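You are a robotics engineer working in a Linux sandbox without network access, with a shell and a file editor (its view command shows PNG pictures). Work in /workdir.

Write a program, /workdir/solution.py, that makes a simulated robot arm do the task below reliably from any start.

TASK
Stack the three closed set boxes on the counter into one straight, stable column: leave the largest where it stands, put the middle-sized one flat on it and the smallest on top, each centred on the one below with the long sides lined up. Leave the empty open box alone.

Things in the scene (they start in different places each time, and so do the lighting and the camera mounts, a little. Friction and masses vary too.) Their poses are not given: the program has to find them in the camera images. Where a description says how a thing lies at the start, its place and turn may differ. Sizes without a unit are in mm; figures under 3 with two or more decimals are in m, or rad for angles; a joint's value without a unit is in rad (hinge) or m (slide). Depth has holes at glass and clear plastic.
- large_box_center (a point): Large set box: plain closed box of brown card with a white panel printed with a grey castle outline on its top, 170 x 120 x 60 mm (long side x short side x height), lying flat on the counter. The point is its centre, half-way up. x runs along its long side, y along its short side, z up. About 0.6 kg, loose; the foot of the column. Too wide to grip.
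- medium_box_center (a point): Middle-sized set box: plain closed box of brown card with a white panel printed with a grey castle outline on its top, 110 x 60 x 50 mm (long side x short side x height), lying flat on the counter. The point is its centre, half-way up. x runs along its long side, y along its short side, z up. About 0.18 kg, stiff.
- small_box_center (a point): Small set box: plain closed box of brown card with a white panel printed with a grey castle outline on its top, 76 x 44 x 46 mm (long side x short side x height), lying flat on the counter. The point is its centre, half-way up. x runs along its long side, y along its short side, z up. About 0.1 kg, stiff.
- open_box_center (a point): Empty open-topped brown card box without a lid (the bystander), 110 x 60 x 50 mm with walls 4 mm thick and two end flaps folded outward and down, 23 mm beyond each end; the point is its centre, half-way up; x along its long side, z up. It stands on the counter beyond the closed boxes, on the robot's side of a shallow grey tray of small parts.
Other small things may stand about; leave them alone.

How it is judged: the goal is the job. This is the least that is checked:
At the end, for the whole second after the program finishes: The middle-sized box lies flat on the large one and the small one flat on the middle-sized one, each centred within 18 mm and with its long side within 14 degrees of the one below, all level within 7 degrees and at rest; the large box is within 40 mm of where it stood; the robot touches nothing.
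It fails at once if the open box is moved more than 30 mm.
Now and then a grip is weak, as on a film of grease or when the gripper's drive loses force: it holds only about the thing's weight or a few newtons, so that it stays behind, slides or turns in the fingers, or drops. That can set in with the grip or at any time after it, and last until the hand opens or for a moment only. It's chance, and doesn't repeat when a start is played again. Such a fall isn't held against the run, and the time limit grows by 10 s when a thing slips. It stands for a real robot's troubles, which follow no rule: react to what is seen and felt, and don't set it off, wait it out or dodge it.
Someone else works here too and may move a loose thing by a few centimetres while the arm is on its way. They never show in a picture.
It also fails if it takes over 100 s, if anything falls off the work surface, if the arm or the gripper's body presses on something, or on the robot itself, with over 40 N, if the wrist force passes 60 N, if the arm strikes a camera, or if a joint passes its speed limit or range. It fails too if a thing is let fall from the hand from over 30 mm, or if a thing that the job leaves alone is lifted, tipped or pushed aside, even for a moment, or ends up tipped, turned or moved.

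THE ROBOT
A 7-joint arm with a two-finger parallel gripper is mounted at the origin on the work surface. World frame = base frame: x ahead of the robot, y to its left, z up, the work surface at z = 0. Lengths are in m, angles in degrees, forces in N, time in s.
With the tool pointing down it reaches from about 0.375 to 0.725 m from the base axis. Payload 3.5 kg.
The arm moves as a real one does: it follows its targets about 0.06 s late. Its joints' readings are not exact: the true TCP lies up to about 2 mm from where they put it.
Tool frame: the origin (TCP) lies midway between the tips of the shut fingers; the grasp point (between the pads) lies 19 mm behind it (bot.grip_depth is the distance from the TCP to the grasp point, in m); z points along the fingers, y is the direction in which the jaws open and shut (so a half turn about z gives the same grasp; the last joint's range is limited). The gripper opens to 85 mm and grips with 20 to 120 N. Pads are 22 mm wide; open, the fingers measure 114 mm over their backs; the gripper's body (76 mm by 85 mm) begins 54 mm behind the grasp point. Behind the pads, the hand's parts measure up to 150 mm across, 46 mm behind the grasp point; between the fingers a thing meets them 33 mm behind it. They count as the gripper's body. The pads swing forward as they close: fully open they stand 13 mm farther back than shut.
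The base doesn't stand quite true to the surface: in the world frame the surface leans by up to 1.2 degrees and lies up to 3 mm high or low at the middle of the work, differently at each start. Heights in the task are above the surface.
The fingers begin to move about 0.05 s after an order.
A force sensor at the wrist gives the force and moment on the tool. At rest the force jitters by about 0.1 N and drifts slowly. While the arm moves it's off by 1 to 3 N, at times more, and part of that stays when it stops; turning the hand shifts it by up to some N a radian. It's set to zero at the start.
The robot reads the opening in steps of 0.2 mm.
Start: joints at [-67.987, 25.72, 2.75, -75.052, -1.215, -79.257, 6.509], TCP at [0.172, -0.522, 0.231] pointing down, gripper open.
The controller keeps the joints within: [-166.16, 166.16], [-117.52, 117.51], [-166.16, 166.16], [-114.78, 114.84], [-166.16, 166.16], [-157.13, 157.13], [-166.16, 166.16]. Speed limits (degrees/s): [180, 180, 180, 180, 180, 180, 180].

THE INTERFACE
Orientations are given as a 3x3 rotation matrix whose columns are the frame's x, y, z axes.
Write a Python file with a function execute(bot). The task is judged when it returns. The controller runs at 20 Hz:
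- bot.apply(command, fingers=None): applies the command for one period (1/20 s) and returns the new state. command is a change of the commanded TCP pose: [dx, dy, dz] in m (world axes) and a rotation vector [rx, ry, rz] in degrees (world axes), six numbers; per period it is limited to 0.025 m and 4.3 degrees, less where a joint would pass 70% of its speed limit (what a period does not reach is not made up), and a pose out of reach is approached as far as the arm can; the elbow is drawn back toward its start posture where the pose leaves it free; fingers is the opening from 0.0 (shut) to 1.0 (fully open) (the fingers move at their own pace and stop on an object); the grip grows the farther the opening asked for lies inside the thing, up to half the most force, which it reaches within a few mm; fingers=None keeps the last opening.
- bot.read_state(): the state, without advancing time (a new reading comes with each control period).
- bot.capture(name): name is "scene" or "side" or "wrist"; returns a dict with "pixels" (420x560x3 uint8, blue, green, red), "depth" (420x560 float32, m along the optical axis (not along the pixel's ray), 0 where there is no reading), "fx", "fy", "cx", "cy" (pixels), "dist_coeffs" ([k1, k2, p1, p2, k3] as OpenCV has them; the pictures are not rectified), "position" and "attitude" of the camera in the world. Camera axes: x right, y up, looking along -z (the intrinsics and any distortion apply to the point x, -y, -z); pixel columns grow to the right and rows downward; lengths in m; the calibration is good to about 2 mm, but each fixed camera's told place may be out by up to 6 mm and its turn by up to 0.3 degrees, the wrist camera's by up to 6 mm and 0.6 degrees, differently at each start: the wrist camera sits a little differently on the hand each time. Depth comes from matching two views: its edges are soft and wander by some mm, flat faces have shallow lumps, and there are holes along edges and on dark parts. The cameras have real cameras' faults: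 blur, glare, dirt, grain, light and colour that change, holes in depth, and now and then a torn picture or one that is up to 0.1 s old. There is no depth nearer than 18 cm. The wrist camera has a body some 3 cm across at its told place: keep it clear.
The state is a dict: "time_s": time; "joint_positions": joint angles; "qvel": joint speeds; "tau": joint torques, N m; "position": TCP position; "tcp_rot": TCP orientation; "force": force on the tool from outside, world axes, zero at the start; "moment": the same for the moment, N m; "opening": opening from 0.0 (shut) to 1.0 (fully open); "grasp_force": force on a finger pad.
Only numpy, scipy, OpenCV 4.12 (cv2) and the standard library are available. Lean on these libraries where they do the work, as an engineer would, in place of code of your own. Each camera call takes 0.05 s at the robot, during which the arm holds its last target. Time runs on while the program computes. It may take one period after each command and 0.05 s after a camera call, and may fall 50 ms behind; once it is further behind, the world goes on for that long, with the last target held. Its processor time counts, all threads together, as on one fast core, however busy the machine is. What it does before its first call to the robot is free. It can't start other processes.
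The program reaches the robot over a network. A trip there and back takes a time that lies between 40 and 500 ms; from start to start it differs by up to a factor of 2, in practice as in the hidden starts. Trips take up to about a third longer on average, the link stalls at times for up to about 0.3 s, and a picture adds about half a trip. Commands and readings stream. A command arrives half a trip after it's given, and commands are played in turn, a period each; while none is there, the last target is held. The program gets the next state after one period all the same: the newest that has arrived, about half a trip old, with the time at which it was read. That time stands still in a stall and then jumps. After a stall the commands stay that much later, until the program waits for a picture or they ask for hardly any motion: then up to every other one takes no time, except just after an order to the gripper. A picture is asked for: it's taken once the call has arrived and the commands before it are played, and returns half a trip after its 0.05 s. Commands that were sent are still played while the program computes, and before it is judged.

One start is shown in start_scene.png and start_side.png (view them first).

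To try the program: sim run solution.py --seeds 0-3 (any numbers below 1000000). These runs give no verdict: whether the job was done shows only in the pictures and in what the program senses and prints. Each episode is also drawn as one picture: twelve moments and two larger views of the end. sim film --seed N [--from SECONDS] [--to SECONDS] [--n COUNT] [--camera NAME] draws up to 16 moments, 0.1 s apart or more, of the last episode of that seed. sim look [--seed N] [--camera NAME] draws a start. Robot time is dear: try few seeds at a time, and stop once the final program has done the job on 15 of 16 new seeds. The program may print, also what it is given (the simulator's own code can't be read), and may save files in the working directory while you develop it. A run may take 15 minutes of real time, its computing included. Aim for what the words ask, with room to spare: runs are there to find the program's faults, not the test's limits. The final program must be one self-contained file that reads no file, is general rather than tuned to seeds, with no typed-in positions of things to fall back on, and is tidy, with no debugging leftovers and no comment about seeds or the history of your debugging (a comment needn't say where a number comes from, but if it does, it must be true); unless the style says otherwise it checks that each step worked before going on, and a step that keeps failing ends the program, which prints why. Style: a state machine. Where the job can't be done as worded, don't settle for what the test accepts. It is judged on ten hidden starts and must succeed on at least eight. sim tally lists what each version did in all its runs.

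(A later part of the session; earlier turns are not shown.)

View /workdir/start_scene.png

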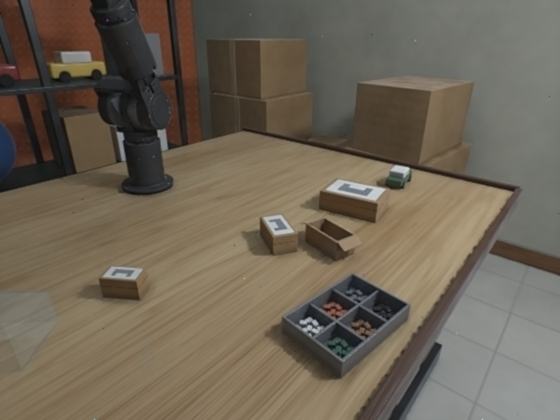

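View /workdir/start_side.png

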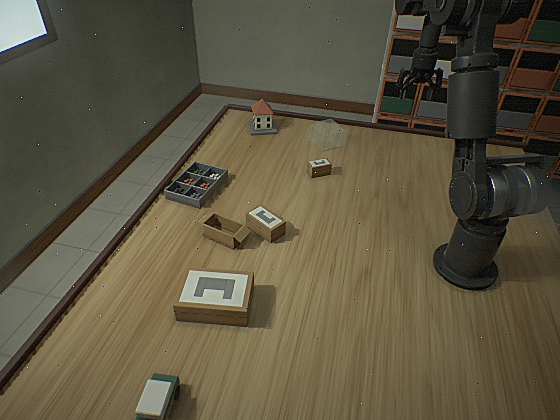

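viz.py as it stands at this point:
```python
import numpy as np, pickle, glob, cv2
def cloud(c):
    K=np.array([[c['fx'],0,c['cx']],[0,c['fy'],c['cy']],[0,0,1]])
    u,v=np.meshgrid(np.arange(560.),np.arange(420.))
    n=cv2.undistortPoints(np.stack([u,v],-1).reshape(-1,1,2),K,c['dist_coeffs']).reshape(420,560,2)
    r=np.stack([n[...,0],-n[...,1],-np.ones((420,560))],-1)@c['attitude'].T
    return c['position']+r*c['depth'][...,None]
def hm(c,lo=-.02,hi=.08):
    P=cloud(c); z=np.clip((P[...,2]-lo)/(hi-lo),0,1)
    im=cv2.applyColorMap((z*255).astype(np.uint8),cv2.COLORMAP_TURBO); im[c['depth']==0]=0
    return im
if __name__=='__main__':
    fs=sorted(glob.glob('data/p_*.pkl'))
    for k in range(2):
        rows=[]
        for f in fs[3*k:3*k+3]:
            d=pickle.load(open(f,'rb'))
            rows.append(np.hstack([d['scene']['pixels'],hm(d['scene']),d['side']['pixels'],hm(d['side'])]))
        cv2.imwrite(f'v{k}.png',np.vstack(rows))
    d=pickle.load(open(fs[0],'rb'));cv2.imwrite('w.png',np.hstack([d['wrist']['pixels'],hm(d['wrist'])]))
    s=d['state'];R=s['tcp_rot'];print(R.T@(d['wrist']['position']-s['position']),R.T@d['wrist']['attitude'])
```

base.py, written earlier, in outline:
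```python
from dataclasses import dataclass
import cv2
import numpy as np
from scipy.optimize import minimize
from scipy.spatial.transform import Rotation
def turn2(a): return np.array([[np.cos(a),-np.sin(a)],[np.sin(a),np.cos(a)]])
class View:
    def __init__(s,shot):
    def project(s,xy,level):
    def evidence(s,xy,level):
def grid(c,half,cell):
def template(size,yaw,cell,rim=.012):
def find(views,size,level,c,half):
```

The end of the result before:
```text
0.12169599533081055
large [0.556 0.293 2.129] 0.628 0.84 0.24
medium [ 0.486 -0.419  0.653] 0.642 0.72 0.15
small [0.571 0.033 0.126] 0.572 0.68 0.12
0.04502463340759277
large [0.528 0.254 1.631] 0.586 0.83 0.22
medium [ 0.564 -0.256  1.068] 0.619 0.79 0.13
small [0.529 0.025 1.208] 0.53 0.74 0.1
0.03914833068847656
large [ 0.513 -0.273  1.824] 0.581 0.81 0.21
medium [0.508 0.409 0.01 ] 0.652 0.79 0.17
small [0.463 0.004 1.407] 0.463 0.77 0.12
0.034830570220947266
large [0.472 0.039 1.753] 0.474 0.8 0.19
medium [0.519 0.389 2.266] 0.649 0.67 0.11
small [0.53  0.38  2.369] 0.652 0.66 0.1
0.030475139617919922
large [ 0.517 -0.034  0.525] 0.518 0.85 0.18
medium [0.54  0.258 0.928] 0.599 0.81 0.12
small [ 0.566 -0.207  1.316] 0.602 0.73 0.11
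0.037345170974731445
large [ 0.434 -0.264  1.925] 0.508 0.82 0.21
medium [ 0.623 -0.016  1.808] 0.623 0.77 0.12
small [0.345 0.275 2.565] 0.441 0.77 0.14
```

```bash
cd /workdir; cat base.py > probe2.py; cat >> probe2.py <<'E'
import pickle,time
def down(yaw): c,s=np.cos(yaw),np.sin(yaw); return np.array([[c,s,0],[s,-c,0],[0,0,-1.]])
def execute(bot):
    log=[];shots=[]
    def ap(c,f=None):
        s=bot.apply(c,f); log.append((np.array(c),s)); return s
    def hold(n,f=None):
        for _ in range(n): s=ap(np.zeros(6),f)
        return s
    def move(p,yaw,v=.25):
        s=bot.read_state(); d=np.array(p)-s['position']; r=Rotation.from_matrix(down(yaw)@s['tcp_rot'].T).as_rotvec(degrees=True)
        n=int(max(np.linalg.norm(d)/v,np.linalg.norm(r)/50,.3)*20)+1
        for w in np.diff((1-np.cos(np.linspace(0,np.pi,n+1)))/2): ap(np.r_[d*w,r*w])
        s=hold(10); print('err',((s['position']-p)*1e3).round(1),Rotation.from_matrix(down(yaw)@s['tcp_rot'].T).as_rotvec(degrees=True).round(2),s['joint_positions'].round(0),s['force'].round(1),round(s['time_s'],2))
    def cap(n,tag):
        c=bot.capture(n); shots.append((tag,c,bot.read_state())); return View(c)
    V=[cap('scene','s'),cap('side','s')]
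    B={n:find(V,s,s[2],(.5,0),(.35,.7))[0] for n,s in SIZES.items()}
    def near(p,ref=None):
        az=np.arctan2(p[1],p[0]); return az+(p[2]-az+np.pi/2)%np.pi-np.pi/2
    move([.45,-.25,.24],-.5)
    def look(n,yaw,h=.14,level=None):
        p=B[n];s=SIZES[n]; move([*p[:2],s[2]+h],yaw); v=cap('wrist',n); q,sc=find([v],s,s[2],p[:2],(.12,.12)); print(n,q.round(4),sc,v.plane.round(4)); return q,v.plane@[*q[:2],1]+s[2]
    y=near(B['large'])
    a,_=look('large',y-np.pi/4);b,_=look('large',y+np.pi/4)
    e=np.linalg.solve(turn2(y-np.pi/4)-turn2(y+np.pi/4),(a-b)[:2]);print('e',e)
    L,lz=look('large',y); L[:2]-=turn2(y)@e
    look('small',near(B['small']))
    y=near(B['medium']);q,z=look('medium',y); q[:2]-=turn2(y)@e; B['medium']=q; y=near(q)
    look('medium',y,.06)
    move([*q[:2],z-.03],y,.06); cap('wrist','pre'); hold(20,.5); cap('wrist','grip')
    move([*q[:2],z+.09],y,.15); cap('wrist','lift')
    y=near(L); move([*L[:2],lz+.075],y); cap('wrist','over');cap('scene','over');cap('side','over')
    move([*L[:2],lz+.028],y,.06); f0=hold(5)['force']
    for i in range(16):
        ap([0,0,-.001,0,0,0]); s=hold(8); print(i,(s['position'][2]-lz)*1e3,(s['force']-f0).round(1),s['opening'],s['grasp_force'])
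        if s['force'][2]-f0[2]>18: break
    for i in range(2): ap([0,0,.001,0,0,0])
    hold(20,1.);move([*L[:2],lz+.19],y,.15);cap('wrist','done')
    pickle.dump((log,shots),open('data/q_%d.pkl'%(time.time()*1000),'wb'))
E
sim run probe2.py --seeds 1,2; ls pics
```

```text
seed 1: ran (38.64 s, 0.62 s of it while the program computed)
  peaks (forces smoothed over 0.04 s; joint_speed as a share of its limit): {'wrist_N': 10.45, 'joint_speed': 0.59}
  printed:
    err [-4.  -3.8  2.6] [ 0.36 -0.13  0.3 ] [-33.  18.  13. -84.  -5. -78.   9.] [1.3 2.4 0.3] 2.8
    err [3.3 2.6 0.1] [ 0.25  0.12 -0.36] [ 27.  37.  11. -61.  -7. -82. 139.] [-1.5 -0.6  0.2] 5.56
    large [0.5623 0.2897 2.1374] 0.90595347 [-0.0082 -0.001   0.0078]
    err [-0.4 -0.7 -0.5] [ 0.1  -0.09 -0.02] [ 22.  35.  19. -65. -11. -82.  53.] [ 1.6  3.6 -0.2] 8.21
    large [0.558  0.2938 2.1374] 0.9090074 [-0.0142  0.0004  0.0107]
    e [-0.00105733  0.0040625 ]
    err [-0.2  0.4 -1. ] [-0.06 -0.08  0.03] [ 29.  37.   8. -61.  -5. -82.  93.] [ 0.4  0.7 -0.1] 9.99
    large [0.5612 0.2925 2.1387] 0.90589213 [-0.011   0.001   0.0088]
    err [-0.6  1.1 -0.9] [ 0.   -0.11 -0.18] [  2.  29.  10. -77.  -5. -74.   5.] [ 1.3  4.5 -0.1] 12.16
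    small [0.5705 0.0317 0.1159] 0.8710193 [-0.0164 -0.0021  0.0123]
    err [ 0.5 -0.3  0.1] [0.   0.04 0.01] [-41.  39.   9. -59.  -6. -82. -70.] [ 0.   6.2 -0. ] 14.77
    medium [ 0.4792 -0.4217  0.6292] 0.87989783 [-0.0218 -0.0059  0.013 ]
    err [ 0.1 -0.1 -0.2] [-0.02 -0.02  0.04] [-40.  43.   7. -66.  -5. -72. -69.] [-0.2  5.9  0.1] 15.95
    medium [ 0.4799 -0.4212  0.6334] 0.8753116 [-0.0219 -0.0057  0.013 ]
    err [-0.2 -0.1  0.3] [ 0.04  0.   -0.01] [-40.  48.   6. -71.  -5. -62. -70.] [-0.1  6.1  0.3] 18.17
    err [-1.   0.9 -0.5] [-0.17 -0.2   0.01] [-40.  41.   7. -63.  -5. -76. -70.] [-0.   5.7 -1.8] 20.98
    err [0.4 0.3 0.7] [ 0.05 -0.04 -0.02] [ 32.  41.  -0. -65.   0. -74.  90.] [ 0.7  1.  -2. ] 24.65
    err [-0.1 -0.1 -0.8] [ 0.03 -0.05 -0.01] [ 31.  43.   2. -70.  -1. -68.  91.] [ 0.8  0.7 -1.6] 26.68
    0 27.07024729412155 [ 0.   0.1 -0.1] 0.6929976580796252 41.792247891426086
    1 26.369324174877583 [ 0.1  0.1 -0. ] 0.6929976580796252 41.79157912731171
    2 25.295068504939287 [ 0.3 -0.  -0.1] 0.6929976580796252 41.79214417934418
    3 24.36057341087433 [ 0.2  0.  -0.1] 0.6929976580796252 41.79170072078705
    4 23.40545179626073 [ 0.2  0.2 -0.2] 0.6929976580796252 41.792027950286865
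    5 22.567578169693235 [ 0.3  0.1 -0.1] 0.6929976580796252 41.79245889186859
    6 21.802819301772995 [0.1 0.1 0. ] 0.6929976580796252 41.7922568321228
    7 21.0976986447482 [-0.1  0.7  1. ] 0.6929976580796252 41.7061722278595
    8 19.751276969746364 [0.6 0.9 6.2] 0.6929976580796252 43.51009547710419
    9 18.1950409082703 [0.7 0.1 6.5] 0.6929976580796252 45.89422345161438
    10 17.101995807023236 [0.8 0.1 5.7] 0.6929976580796252 41.80247783660889
    11 16.387486314965336 [2.5 1.3 6. ] 0.6957259953161592 41.78559422492981
    12 15.213664253085193 [3.6 2.2 5.8] 0.6957259953161592 41.796743273735046
    13 14.105672038296921 [2.6 1.9 5.7] 0.6957259953161592 41.781063079833984
    14 13.126346999973643 [1.7 1.6 5.9] 0.6957259953161592 41.7830353975296
    15 12.768626993353932 [ 0.4  1.4 12.2] 0.6929976580796252 62.53299593925476
    err [0.6 0.3 1.1] [-0.07  0.14 -0.  ] [ 28.  37.   8. -54.  -5. -90.  92.] [0.8 0.7 0.1] 36.96
seed 2: ran (34.08 s, 0.5 s of it while the program computed)
  peaks (forces smoothed over 0.04 s; joint_speed as a share of its limit): {'wrist_N': 28.74, 'joint_speed': 0.63}; upsets: ['medium_box was moved 19 mm at 11.7 s']
  printed:
    err [-3.1 -1.7  1.7] [0.37 0.11 0.14] [-33.  18.  13. -84.  -5. -78.   9.] [-0.1  0.8  0. ] 2.88
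    err [-0.2  1.  -0.1] [-0.02  0.02 -0.05] [ 10.  17.   2. -93.  -1. -70. 136.] [-1.2 -0.8 -0.2] 5.3
    large [0.4675 0.0355 1.7316] 0.94015753 [ 0.0043  0.0132 -0.0021]
    err [-0.5 -0.3 -0.4] [ 0.02 -0.04 -0.04] [  5.  16.   8. -94.  -2. -70.  48.] [-0.3  0.6 -0.1] 8.22
    large [0.4638 0.0322 1.7321] 0.93350554 [ 0.0042  0.0076 -0.0019]
    e [-0.00298068 -0.00188149]
    err [-0.  -0.  -0.3] [-0.04 -0.04  0.09] [ 12.  17.  -1. -92.   0. -70.  90.] [-0.3 -0.3  0.1] 10.05
    large [0.4647 0.0346 1.7304] 0.94106764 [ 0.0037  0.0097 -0.0016]
    err [-0.2  0.7  0.2] [-0.03  0.05 -0.13] [ 33.  40.  15. -58. -10. -83.  90.] [ 0.2  0.4 -0.1] 12.33
    small [0.5397 0.3596 2.3467] 0.54290736 [ 0.0055  0.0094 -0.0009]
    err [ 0.  -0.2 -0.8] [ 0.05 -0.06  0.09] [ 36.  40.  12. -58.  -8. -83.  96.] [-0.1  0.2 -0. ] 13.56
    medium [0.5328 0.3731 2.3093] 0.88750005 [ 0.0053  0.01   -0.0009]
    err [-0.1  1.9  1.7] [-0.16  0.15 -0.19] [ 34.  43.  10. -64.  -7. -73.  91.] [0.3 0.2 0.2] 14.75
    medium [0.5332 0.373  2.3047] 0.8991888 [ 0.0052  0.0096 -0.0008]
    err [-0.2 -0.4 -0.1] [ 0.04 -0.04  0.03] [ 36.  49.   7. -69.  -6. -63.  91.] [-0.   0.2 -0.1] 17.02
    err [-0.7 -0.1 -0.5] [ 0.07 -0.08 -0.03] [ 36.  43.   8. -61.  -5. -77.  90.] [-0.   0.6 -1.8] 20.09
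    err [-0.2  2.3 -0. ] [-0.07 -0.01 -0.2 ] [ 18.  22.  -9. -97.   4. -61.  88.] [-0.1 -0.1 -1.5] 22.34
    err [-0.2  0.3 -0.4] [-0.04 -0.05  0.02] [  16.   25.   -7. -101.    4.  -54.   88.] [-0.1 -0.5 -1.3] 24.57
    0 26.905455915264803 [ 0.  -0.1 -0.2] 0.6902693208430913 64.66647148132324
    1 26.43905622946402 [-0.1 -0.1  0. ] 0.6902693208430913 64.6659243106842
    2 25.58394350303715 [ 0.  -0.2 -0.1] 0.6902693208430913 64.66583847999573
    3 24.413075854083587 [ 0.1 -0.4 -0.2] 0.6902693208430913 64.66555953025818
    4 22.97834940408368 [-0.1 -0.2 -0.2] 0.6902693208430913 64.666668176651
    5 22.06716845023217 [-0.1 -0.5 -0.1] 0.6902693208430913 64.66570258140564
    6 21.057969290956837 [ 0.1 -0.1 -0.1] 0.6902693208430913 64.66602087020874
    7 20.414936019711824 [ 0.2 -0.5  3.9] 0.6902693208430913 65.11659622192383
    8 20.205151080427918 [ 1.2 -0.2 15.5] 0.6902693208430913 66.39203667640686
    9 20.103358314024653 [-1.9  0.5 26.7] 0.6902693208430913 67.6284384727478
    err [0.1 0.  0.4] [-0.01  0.07 -0.01] [ 13.  15.  -4. -87.   1. -78.  91.] [-0.5 -0.3 -0.4] 32.07
seed 1 drawn, picture: /workdir/pics/film_8_1.png
seed 2 drawn, picture: /workdir/pics/film_8_2.png
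2 run
film_8_1.png
film_8_2.png
```

```bash
cd /workdir; cat > v2.py <<'E'
import pickle,glob,cv2,numpy as np,sys
from viz import hm
for k,f in enumerate(sorted(glob.glob('data/q_*.pkl'))):
    log,shots=pickle.load(open(f,'rb'))
    ims=[]
    for t,c,s in shots[4:]:
        im=c['pixels'].copy(); cv2.putText(im,t,(5,20),0,.7,(0,255,0),2); ims.append(im)
        if t in('large','medium','over','done') and c['dist_coeffs'][0]>.1: ims.append(hm(c,0,.12))
    while len(ims)%4: ims.append(ims[0]*0)
    cv2.imwrite(f'v{k}.png',np.vstack([np.hstack(ims[i:i+4]) for i in range(0,len(ims),4)]))
E
python v2.py
```

View /workdir/v0.png

View /workdir/v1.png

View /workdir/pics/film_8_1.png

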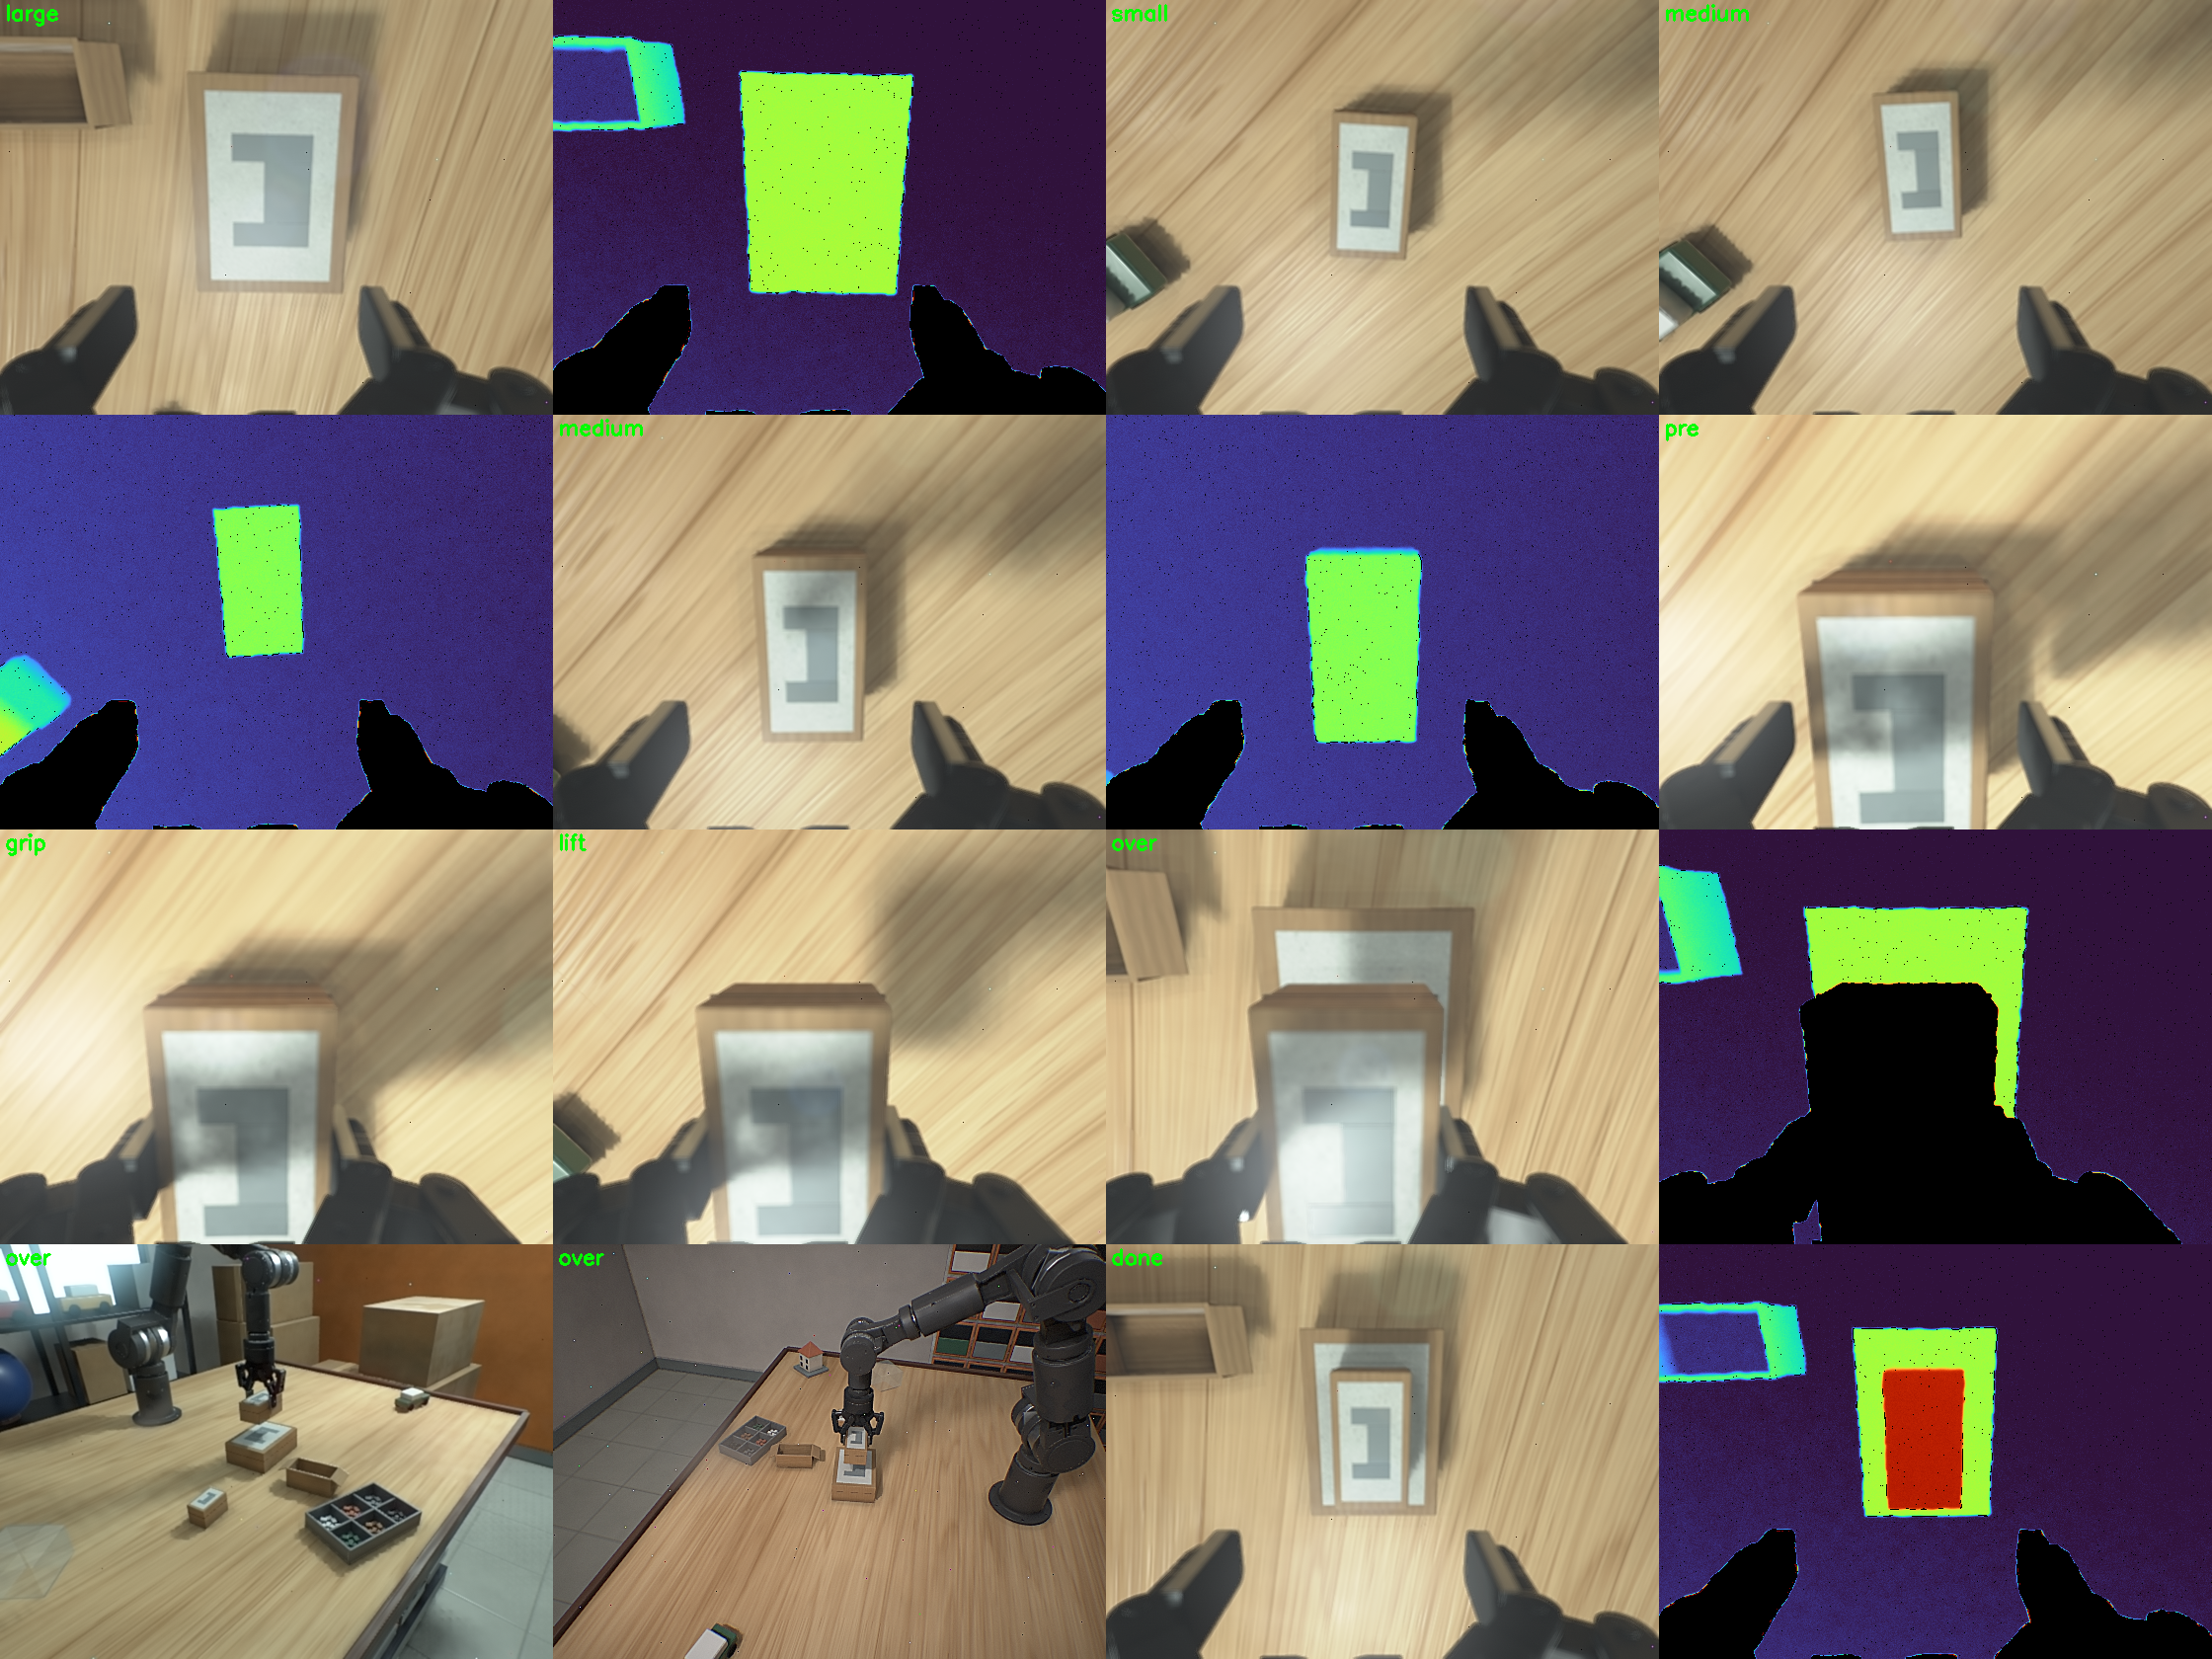

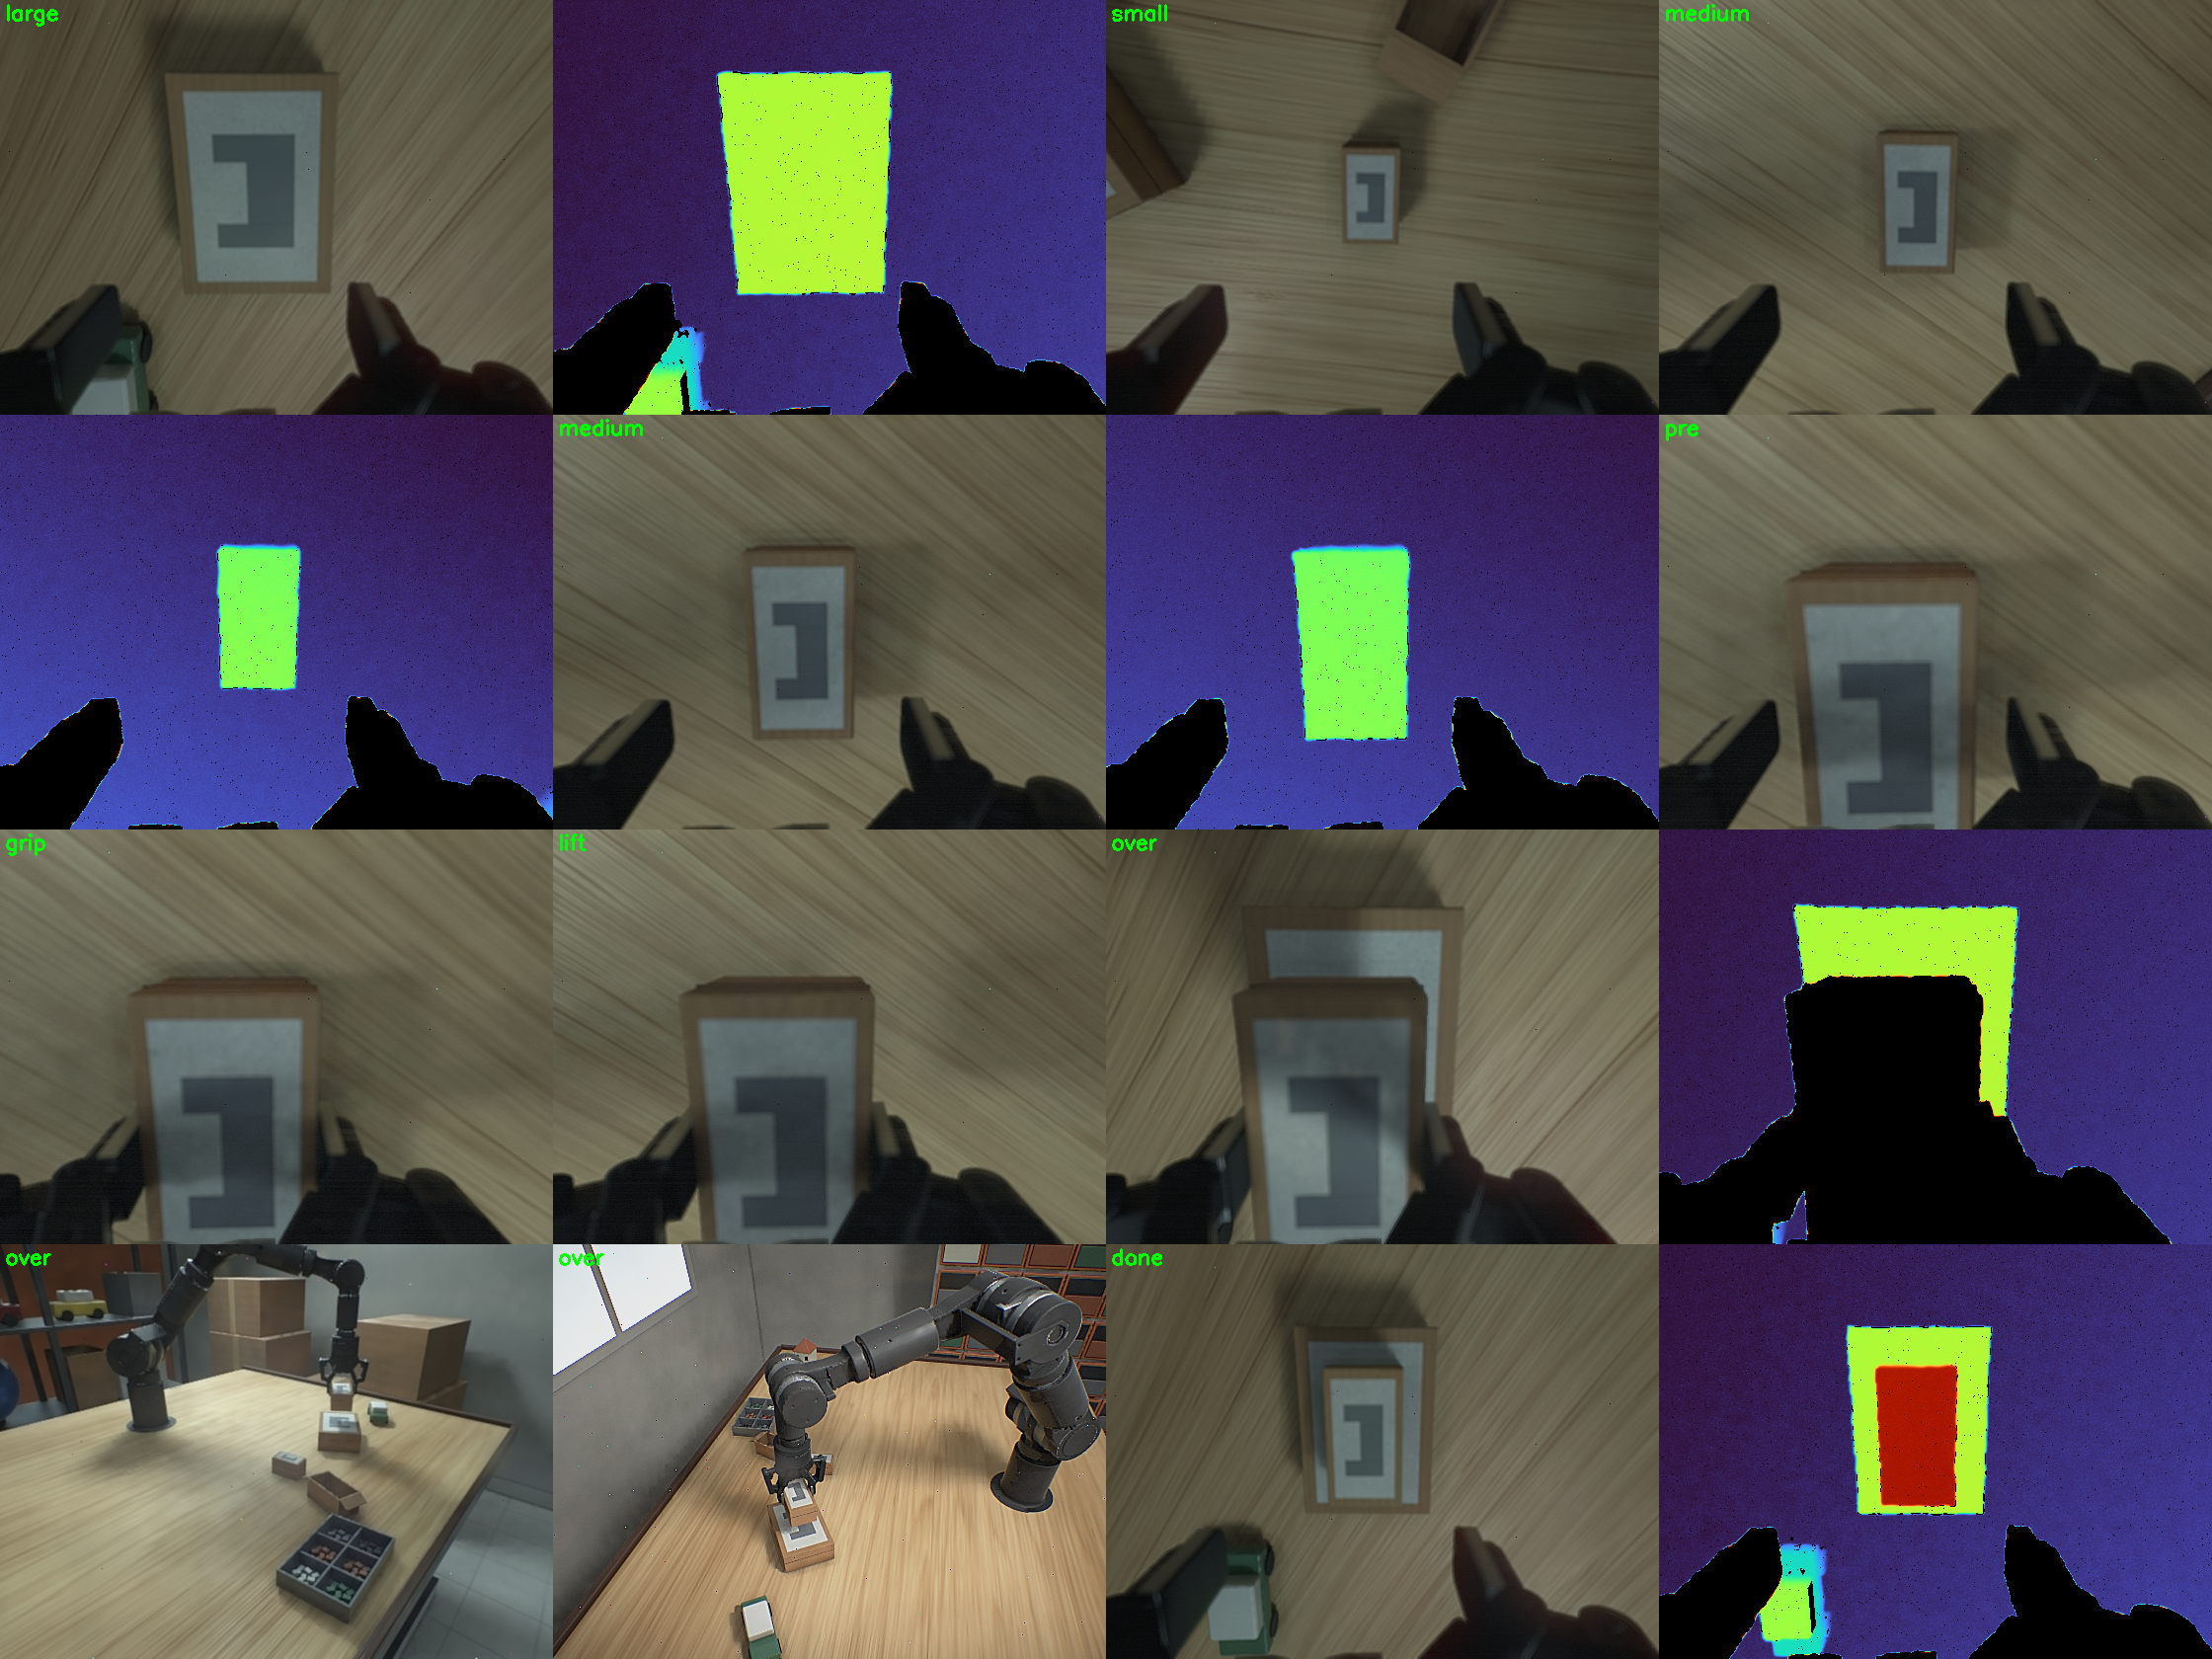

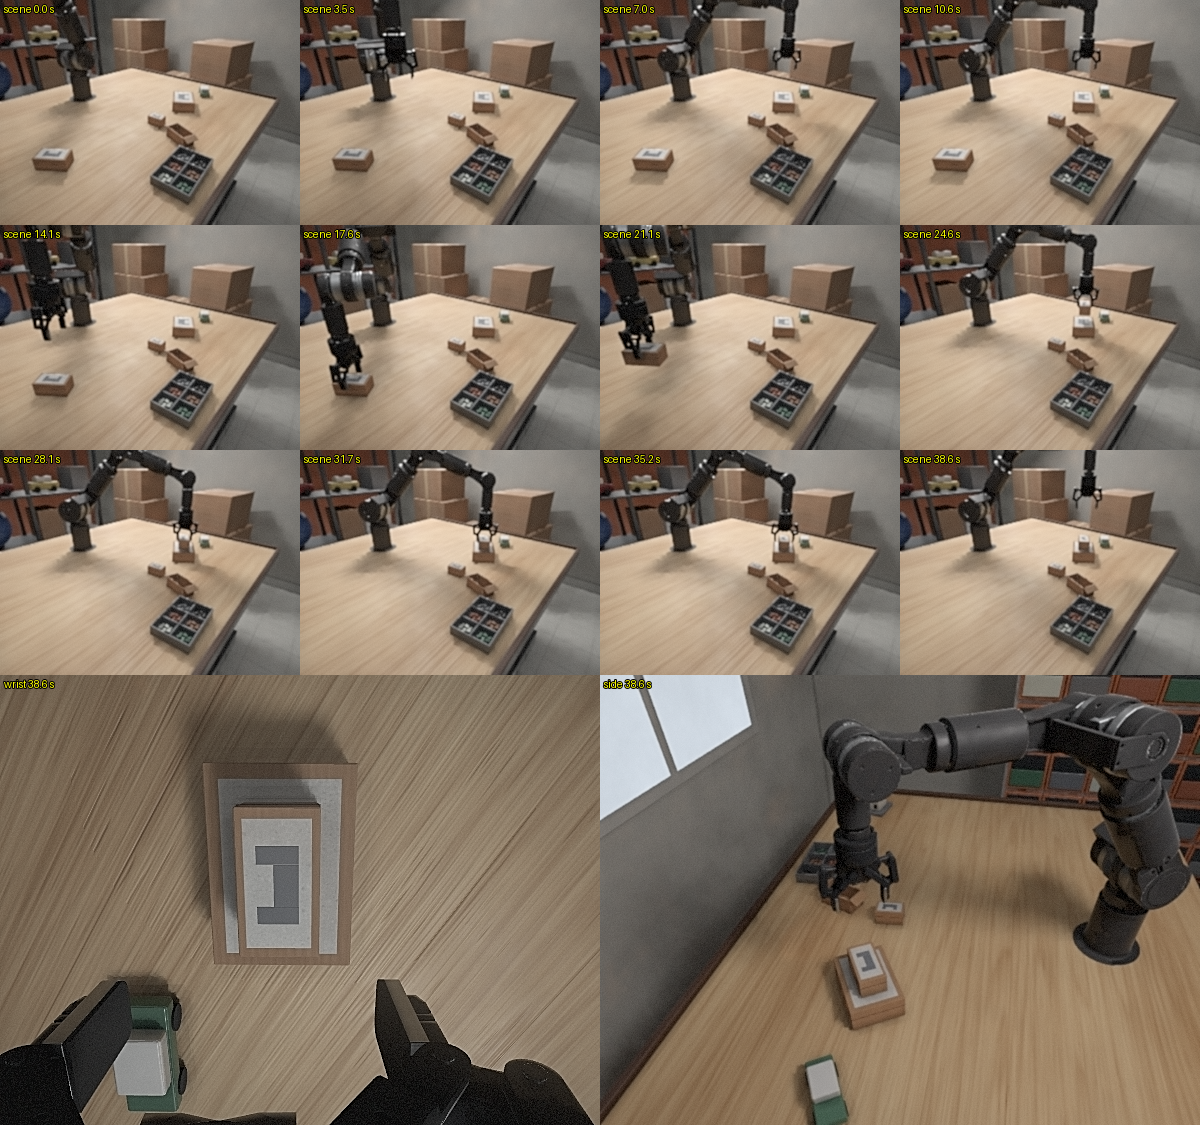

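```bash
cd /workdir; cat > t2.py <<'E'
from base import *
import pickle,glob,time
for f in sorted(glob.glob('data/q_*.pkl')):
    log,shots=pickle.load(open(f,'rb'))
    for t,c,s in shots:
        if t in SIZES:
            v=View(c); sz=SIZES[t]; p,sc=find([v],sz,sz[2],s['position'][:2],(.08,.08))
            G=grid((0,0),(sz[0]/2,sz[1]/2),.0005)@turn2(p[2]).T+p[:2]; uv=v.project(G,sz[2])
            im=cv2.remap(c['pixels'],uv,None,1).astype(float); w=(im[...,2]-im[...,0])/im.sum(-1)
            h=cv2.remap(v.height,uv,None,0); n,m=w.shape
            a=w[n//3:2*n//3].mean(0); b=w[:,m//3:2*m//3].mean(1); rim=a[4]; pan=a[m//2]; th=(rim+pan)/2
            ia=np.where(a<th)[0]; ib=np.where(b<th)[0]
            print(t,round(sc,2),'h',np.nanmedian(h).round(4),'warm',round(rim,3),round(pan,3),'panel',round(np.ptp(ia)/m,3),round(np.ptp(ib)/n,3),'off mm',(ia[0]+ia[-1]-m+1)/4,(ib[0]+ib[-1]-n+1)/4)
    C=np.array([l[0] for l in log]); T=np.array([l[1]['time_s'] for l in log]); P=np.array([l[1]['position'] for l in log]);Q=np.array([abs(l[1]['qvel']).max() for l in log]);F=np.array([l[1]['force'] for l in log])
    mv=abs(C).sum(1)>0; ends=np.where(mv[:-1]&~mv[1:])[0]
    for e in ends[:9]: print(Q[e+1:e+11].round(1),(np.linalg.norm(P[e+1:e+11]-P[e+10],axis=1)*1e3).round(1))
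    print(np.unique(np.diff(T).round(2),return_counts=True))
    O=np.array([(l[1]['opening']*85,l[1]['grasp_force']) for l in log]); k=np.argmax(O[:,0]<84); print(O[k-2:k+16].round(1).T)
E
python t2.py
```

```text
large 0.75 h 0.0601 warm 0.106 -0.017 panel 0.865 0.797 off mm 0.75 -0.5
large 0.74 h 0.0602 warm 0.112 -0.025 panel 0.865 0.801 off mm 0.75 0.25
large 0.74 h 0.0601 warm 0.114 -0.019 panel 0.865 0.801 off mm 0.75 -0.25
small 0.55 h 0.0502 warm 0.133 -0.021 panel 0.915 0.933 off mm 3.0 1.25
medium 0.87 h 0.0501 warm 0.134 -0.018 panel 0.864 0.802 off mm 0.75 -0.25
medium 0.9 h 0.0501 warm 0.13 -0.024 panel 0.864 0.793 off mm 1.25 0.0
[14.  11.1  8.1  5.3  5.8  6.2  6.1  5.3  5.1  4.9] [10.5  4.7  1.1  2.6  2.5  1.6  1.1  0.3  0.1  0. ]
[57.3 10.2  2.8 12.4 14.2  7.5  4.4  5.1  2.3  2.2] [23.1  5.1  4.6  4.8  4.5  3.6  2.4  0.9  0.1  0. ]
[23.9 19.  13.   6.5  3.8  4.   3.9  3.9  3.8  3.7] [2.  2.  2.  1.8 1.5 1.1 0.9 0.6 0.3 0. ]
[43.  43.  43.  10.4  4.7  1.1  0.4  0.3  0.3  0.4] [0.1 0.1 0.1 0.1 0.1 0.1 0.1 0.  0.  0. ]
[31.6 26.  15.9  6.3  2.9  3.   3.6  2.7  3.   3. ] [18.3 10.2  2.8  3.3  3.6  3.1  2.2  1.2  0.3  0. ]
[28.4 28.2 16.8 10.8  4.3  2.3  1.8  1.6  1.5  1.6] [12.1  8.8  3.7  2.5  2.5  1.5  0.9  0.5  0.2  0. ]
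[41.  32.  23.   7.2  1.1  5.1  3.7  2.8  1.8  1.8] [41.1 26.2 10.8  5.2  5.8  4.1  1.7  0.7  0.6  0. ]
[4.  3.1 2.2 1.6 0.7 0.7 0.7 0.6 0.3 0.1] [3.9 2.2 1.2 0.8 0.3 0.3 0.3 0.1 0.  0. ]
[27.3 25.7 22.3 18.3 14.8  9.5  4.1  0.8  0.2  0.2] [44.  33.  21.5 13.2  7.7  3.   0.7  0.3  0.1  0. ]
(array([0.  , 0.01, 0.02, 0.03, 0.04, 0.05, 0.06, 0.07, 0.08, 0.09, 0.12,
       0.13, 0.14, 0.17, 0.18, 0.2 , 0.25, 0.38, 0.4 , 0.42, 0.44, 0.45,
       0.48, 0.58, 0.99]), array([ 15,   3,  24,  47, 104, 169,  94,  39,  15,   8,   1,   1,   1,
         1,   2,   1,   1,   2,   2,   1,   1,   1,   1,   1,   1]))
[[85.1 85.1 81.6 75.1 68.2 61.2 58.7 58.7 58.7 58.7 58.7 58.7 58.7 58.7
  58.7 58.7 58.7 58.7]
 [ 0.   0.   0.   0.   0.   0.1 64.3 65.3 65.  65.  65.  65.  65.  65.1
  65.1 65.2 65.3 65.3]]
large 0.69 h 0.06 warm 0.118 -0.064 panel 0.859 0.801 off mm 0.25 -0.75
large 0.7 h 0.06 warm 0.114 -0.059 panel 0.859 0.801 off mm 0.25 0.25
large 0.7 h 0.0601 warm 0.113 -0.06 panel 0.859 0.801 off mm 0.75 -0.25
small 0.87 h 0.046 warm 0.101 -0.07 panel 0.856 0.798 off mm -1.25 0.25
medium 0.88 h 0.05 warm 0.118 -0.07 panel 0.855 0.802 off mm -0.75 0.25
medium 0.87 h 0.05 warm 0.117 -0.07 panel 0.86 0.793 off mm -1.0 0.0
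[10.8  7.9  6.4  4.8  5.9  5.5  5.2  5.1  7.8  7.3] [2.5 2.6 5.1 6.2 5.4 4.5 3.5 2.3 1.  0. ]
[15.7 10.3  5.3  3.1  2.3  2.1  2.   1.7  1.6  1.6] [2.3 2.9 3.7 3.7 2.6 1.7 0.8 0.3 0.1 0. ]
[19.1 14.8 10.   4.6  4.8  5.   5.   5.   4.9  4.8] [1.6 2.  2.  1.8 1.6 1.5 1.2 0.8 0.3 0. ]
[31.5 21.8 11.   2.9  1.1  0.9  0.8  0.6  0.5  0.4] [1.8 1.8 1.8 1.6 1.1 0.8 0.6 0.3 0.1 0. ]
[29.6 29.9 13.   4.1  1.8  4.7  5.1  2.7  3.5  3.1] [4.  1.1 4.4 4.9 3.6 2.1 1.  1.1 0.5 0. ]
[13.5  8.4  4.   1.5  0.5  0.6  0.8  0.8  0.8  0.7] [3.9 1.7 2.1 2.  1.7 1.6 1.3 0.7 0.3 0. ]
[39.5 31.6 31.6  3.8  2.1  0.4  0.4  0.4  0.5  0.4] [26.8 16.4 16.4  0.6  0.4  0.3  0.3  0.2  0.1  0. ]
[3.2 2.8 1.4 0.8 0.4 0.3 0.2 0.2 0.5 0.4] [2.8 2.  0.6 0.2 0.1 0.1 0.1 0.  0.1 0. ]
[16.9 12.9  4.3  0.8  0.4  0.4  0.3  0.3  0.2  0.2] [11.8  7.7  1.5  0.7  0.7  0.5  0.5  0.3  0.1  0. ]
(array([0.  , 0.01, 0.02, 0.03, 0.04, 0.05, 0.06, 0.07, 0.08, 0.11, 0.12,
       0.17, 0.31, 0.32, 0.38, 0.42, 0.8 ]), array([  4,   1,  12,  46, 126, 280, 116,  47,  11,   1,   1,   1,   2,
         3,   3,   1,   1]))
[[85.1 85.1 81.6 76.3 68.2 61.2 58.4 58.4 58.4 58.4 58.4 58.4 58.4 58.9
  58.9 58.9 58.9 58.9]
 [ 0.   0.   0.   0.   0.   0.  68.5 64.9 65.1 65.1 64.9 64.9 61.2 43.2
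  42.  41.8 41.8 41.8]]
```

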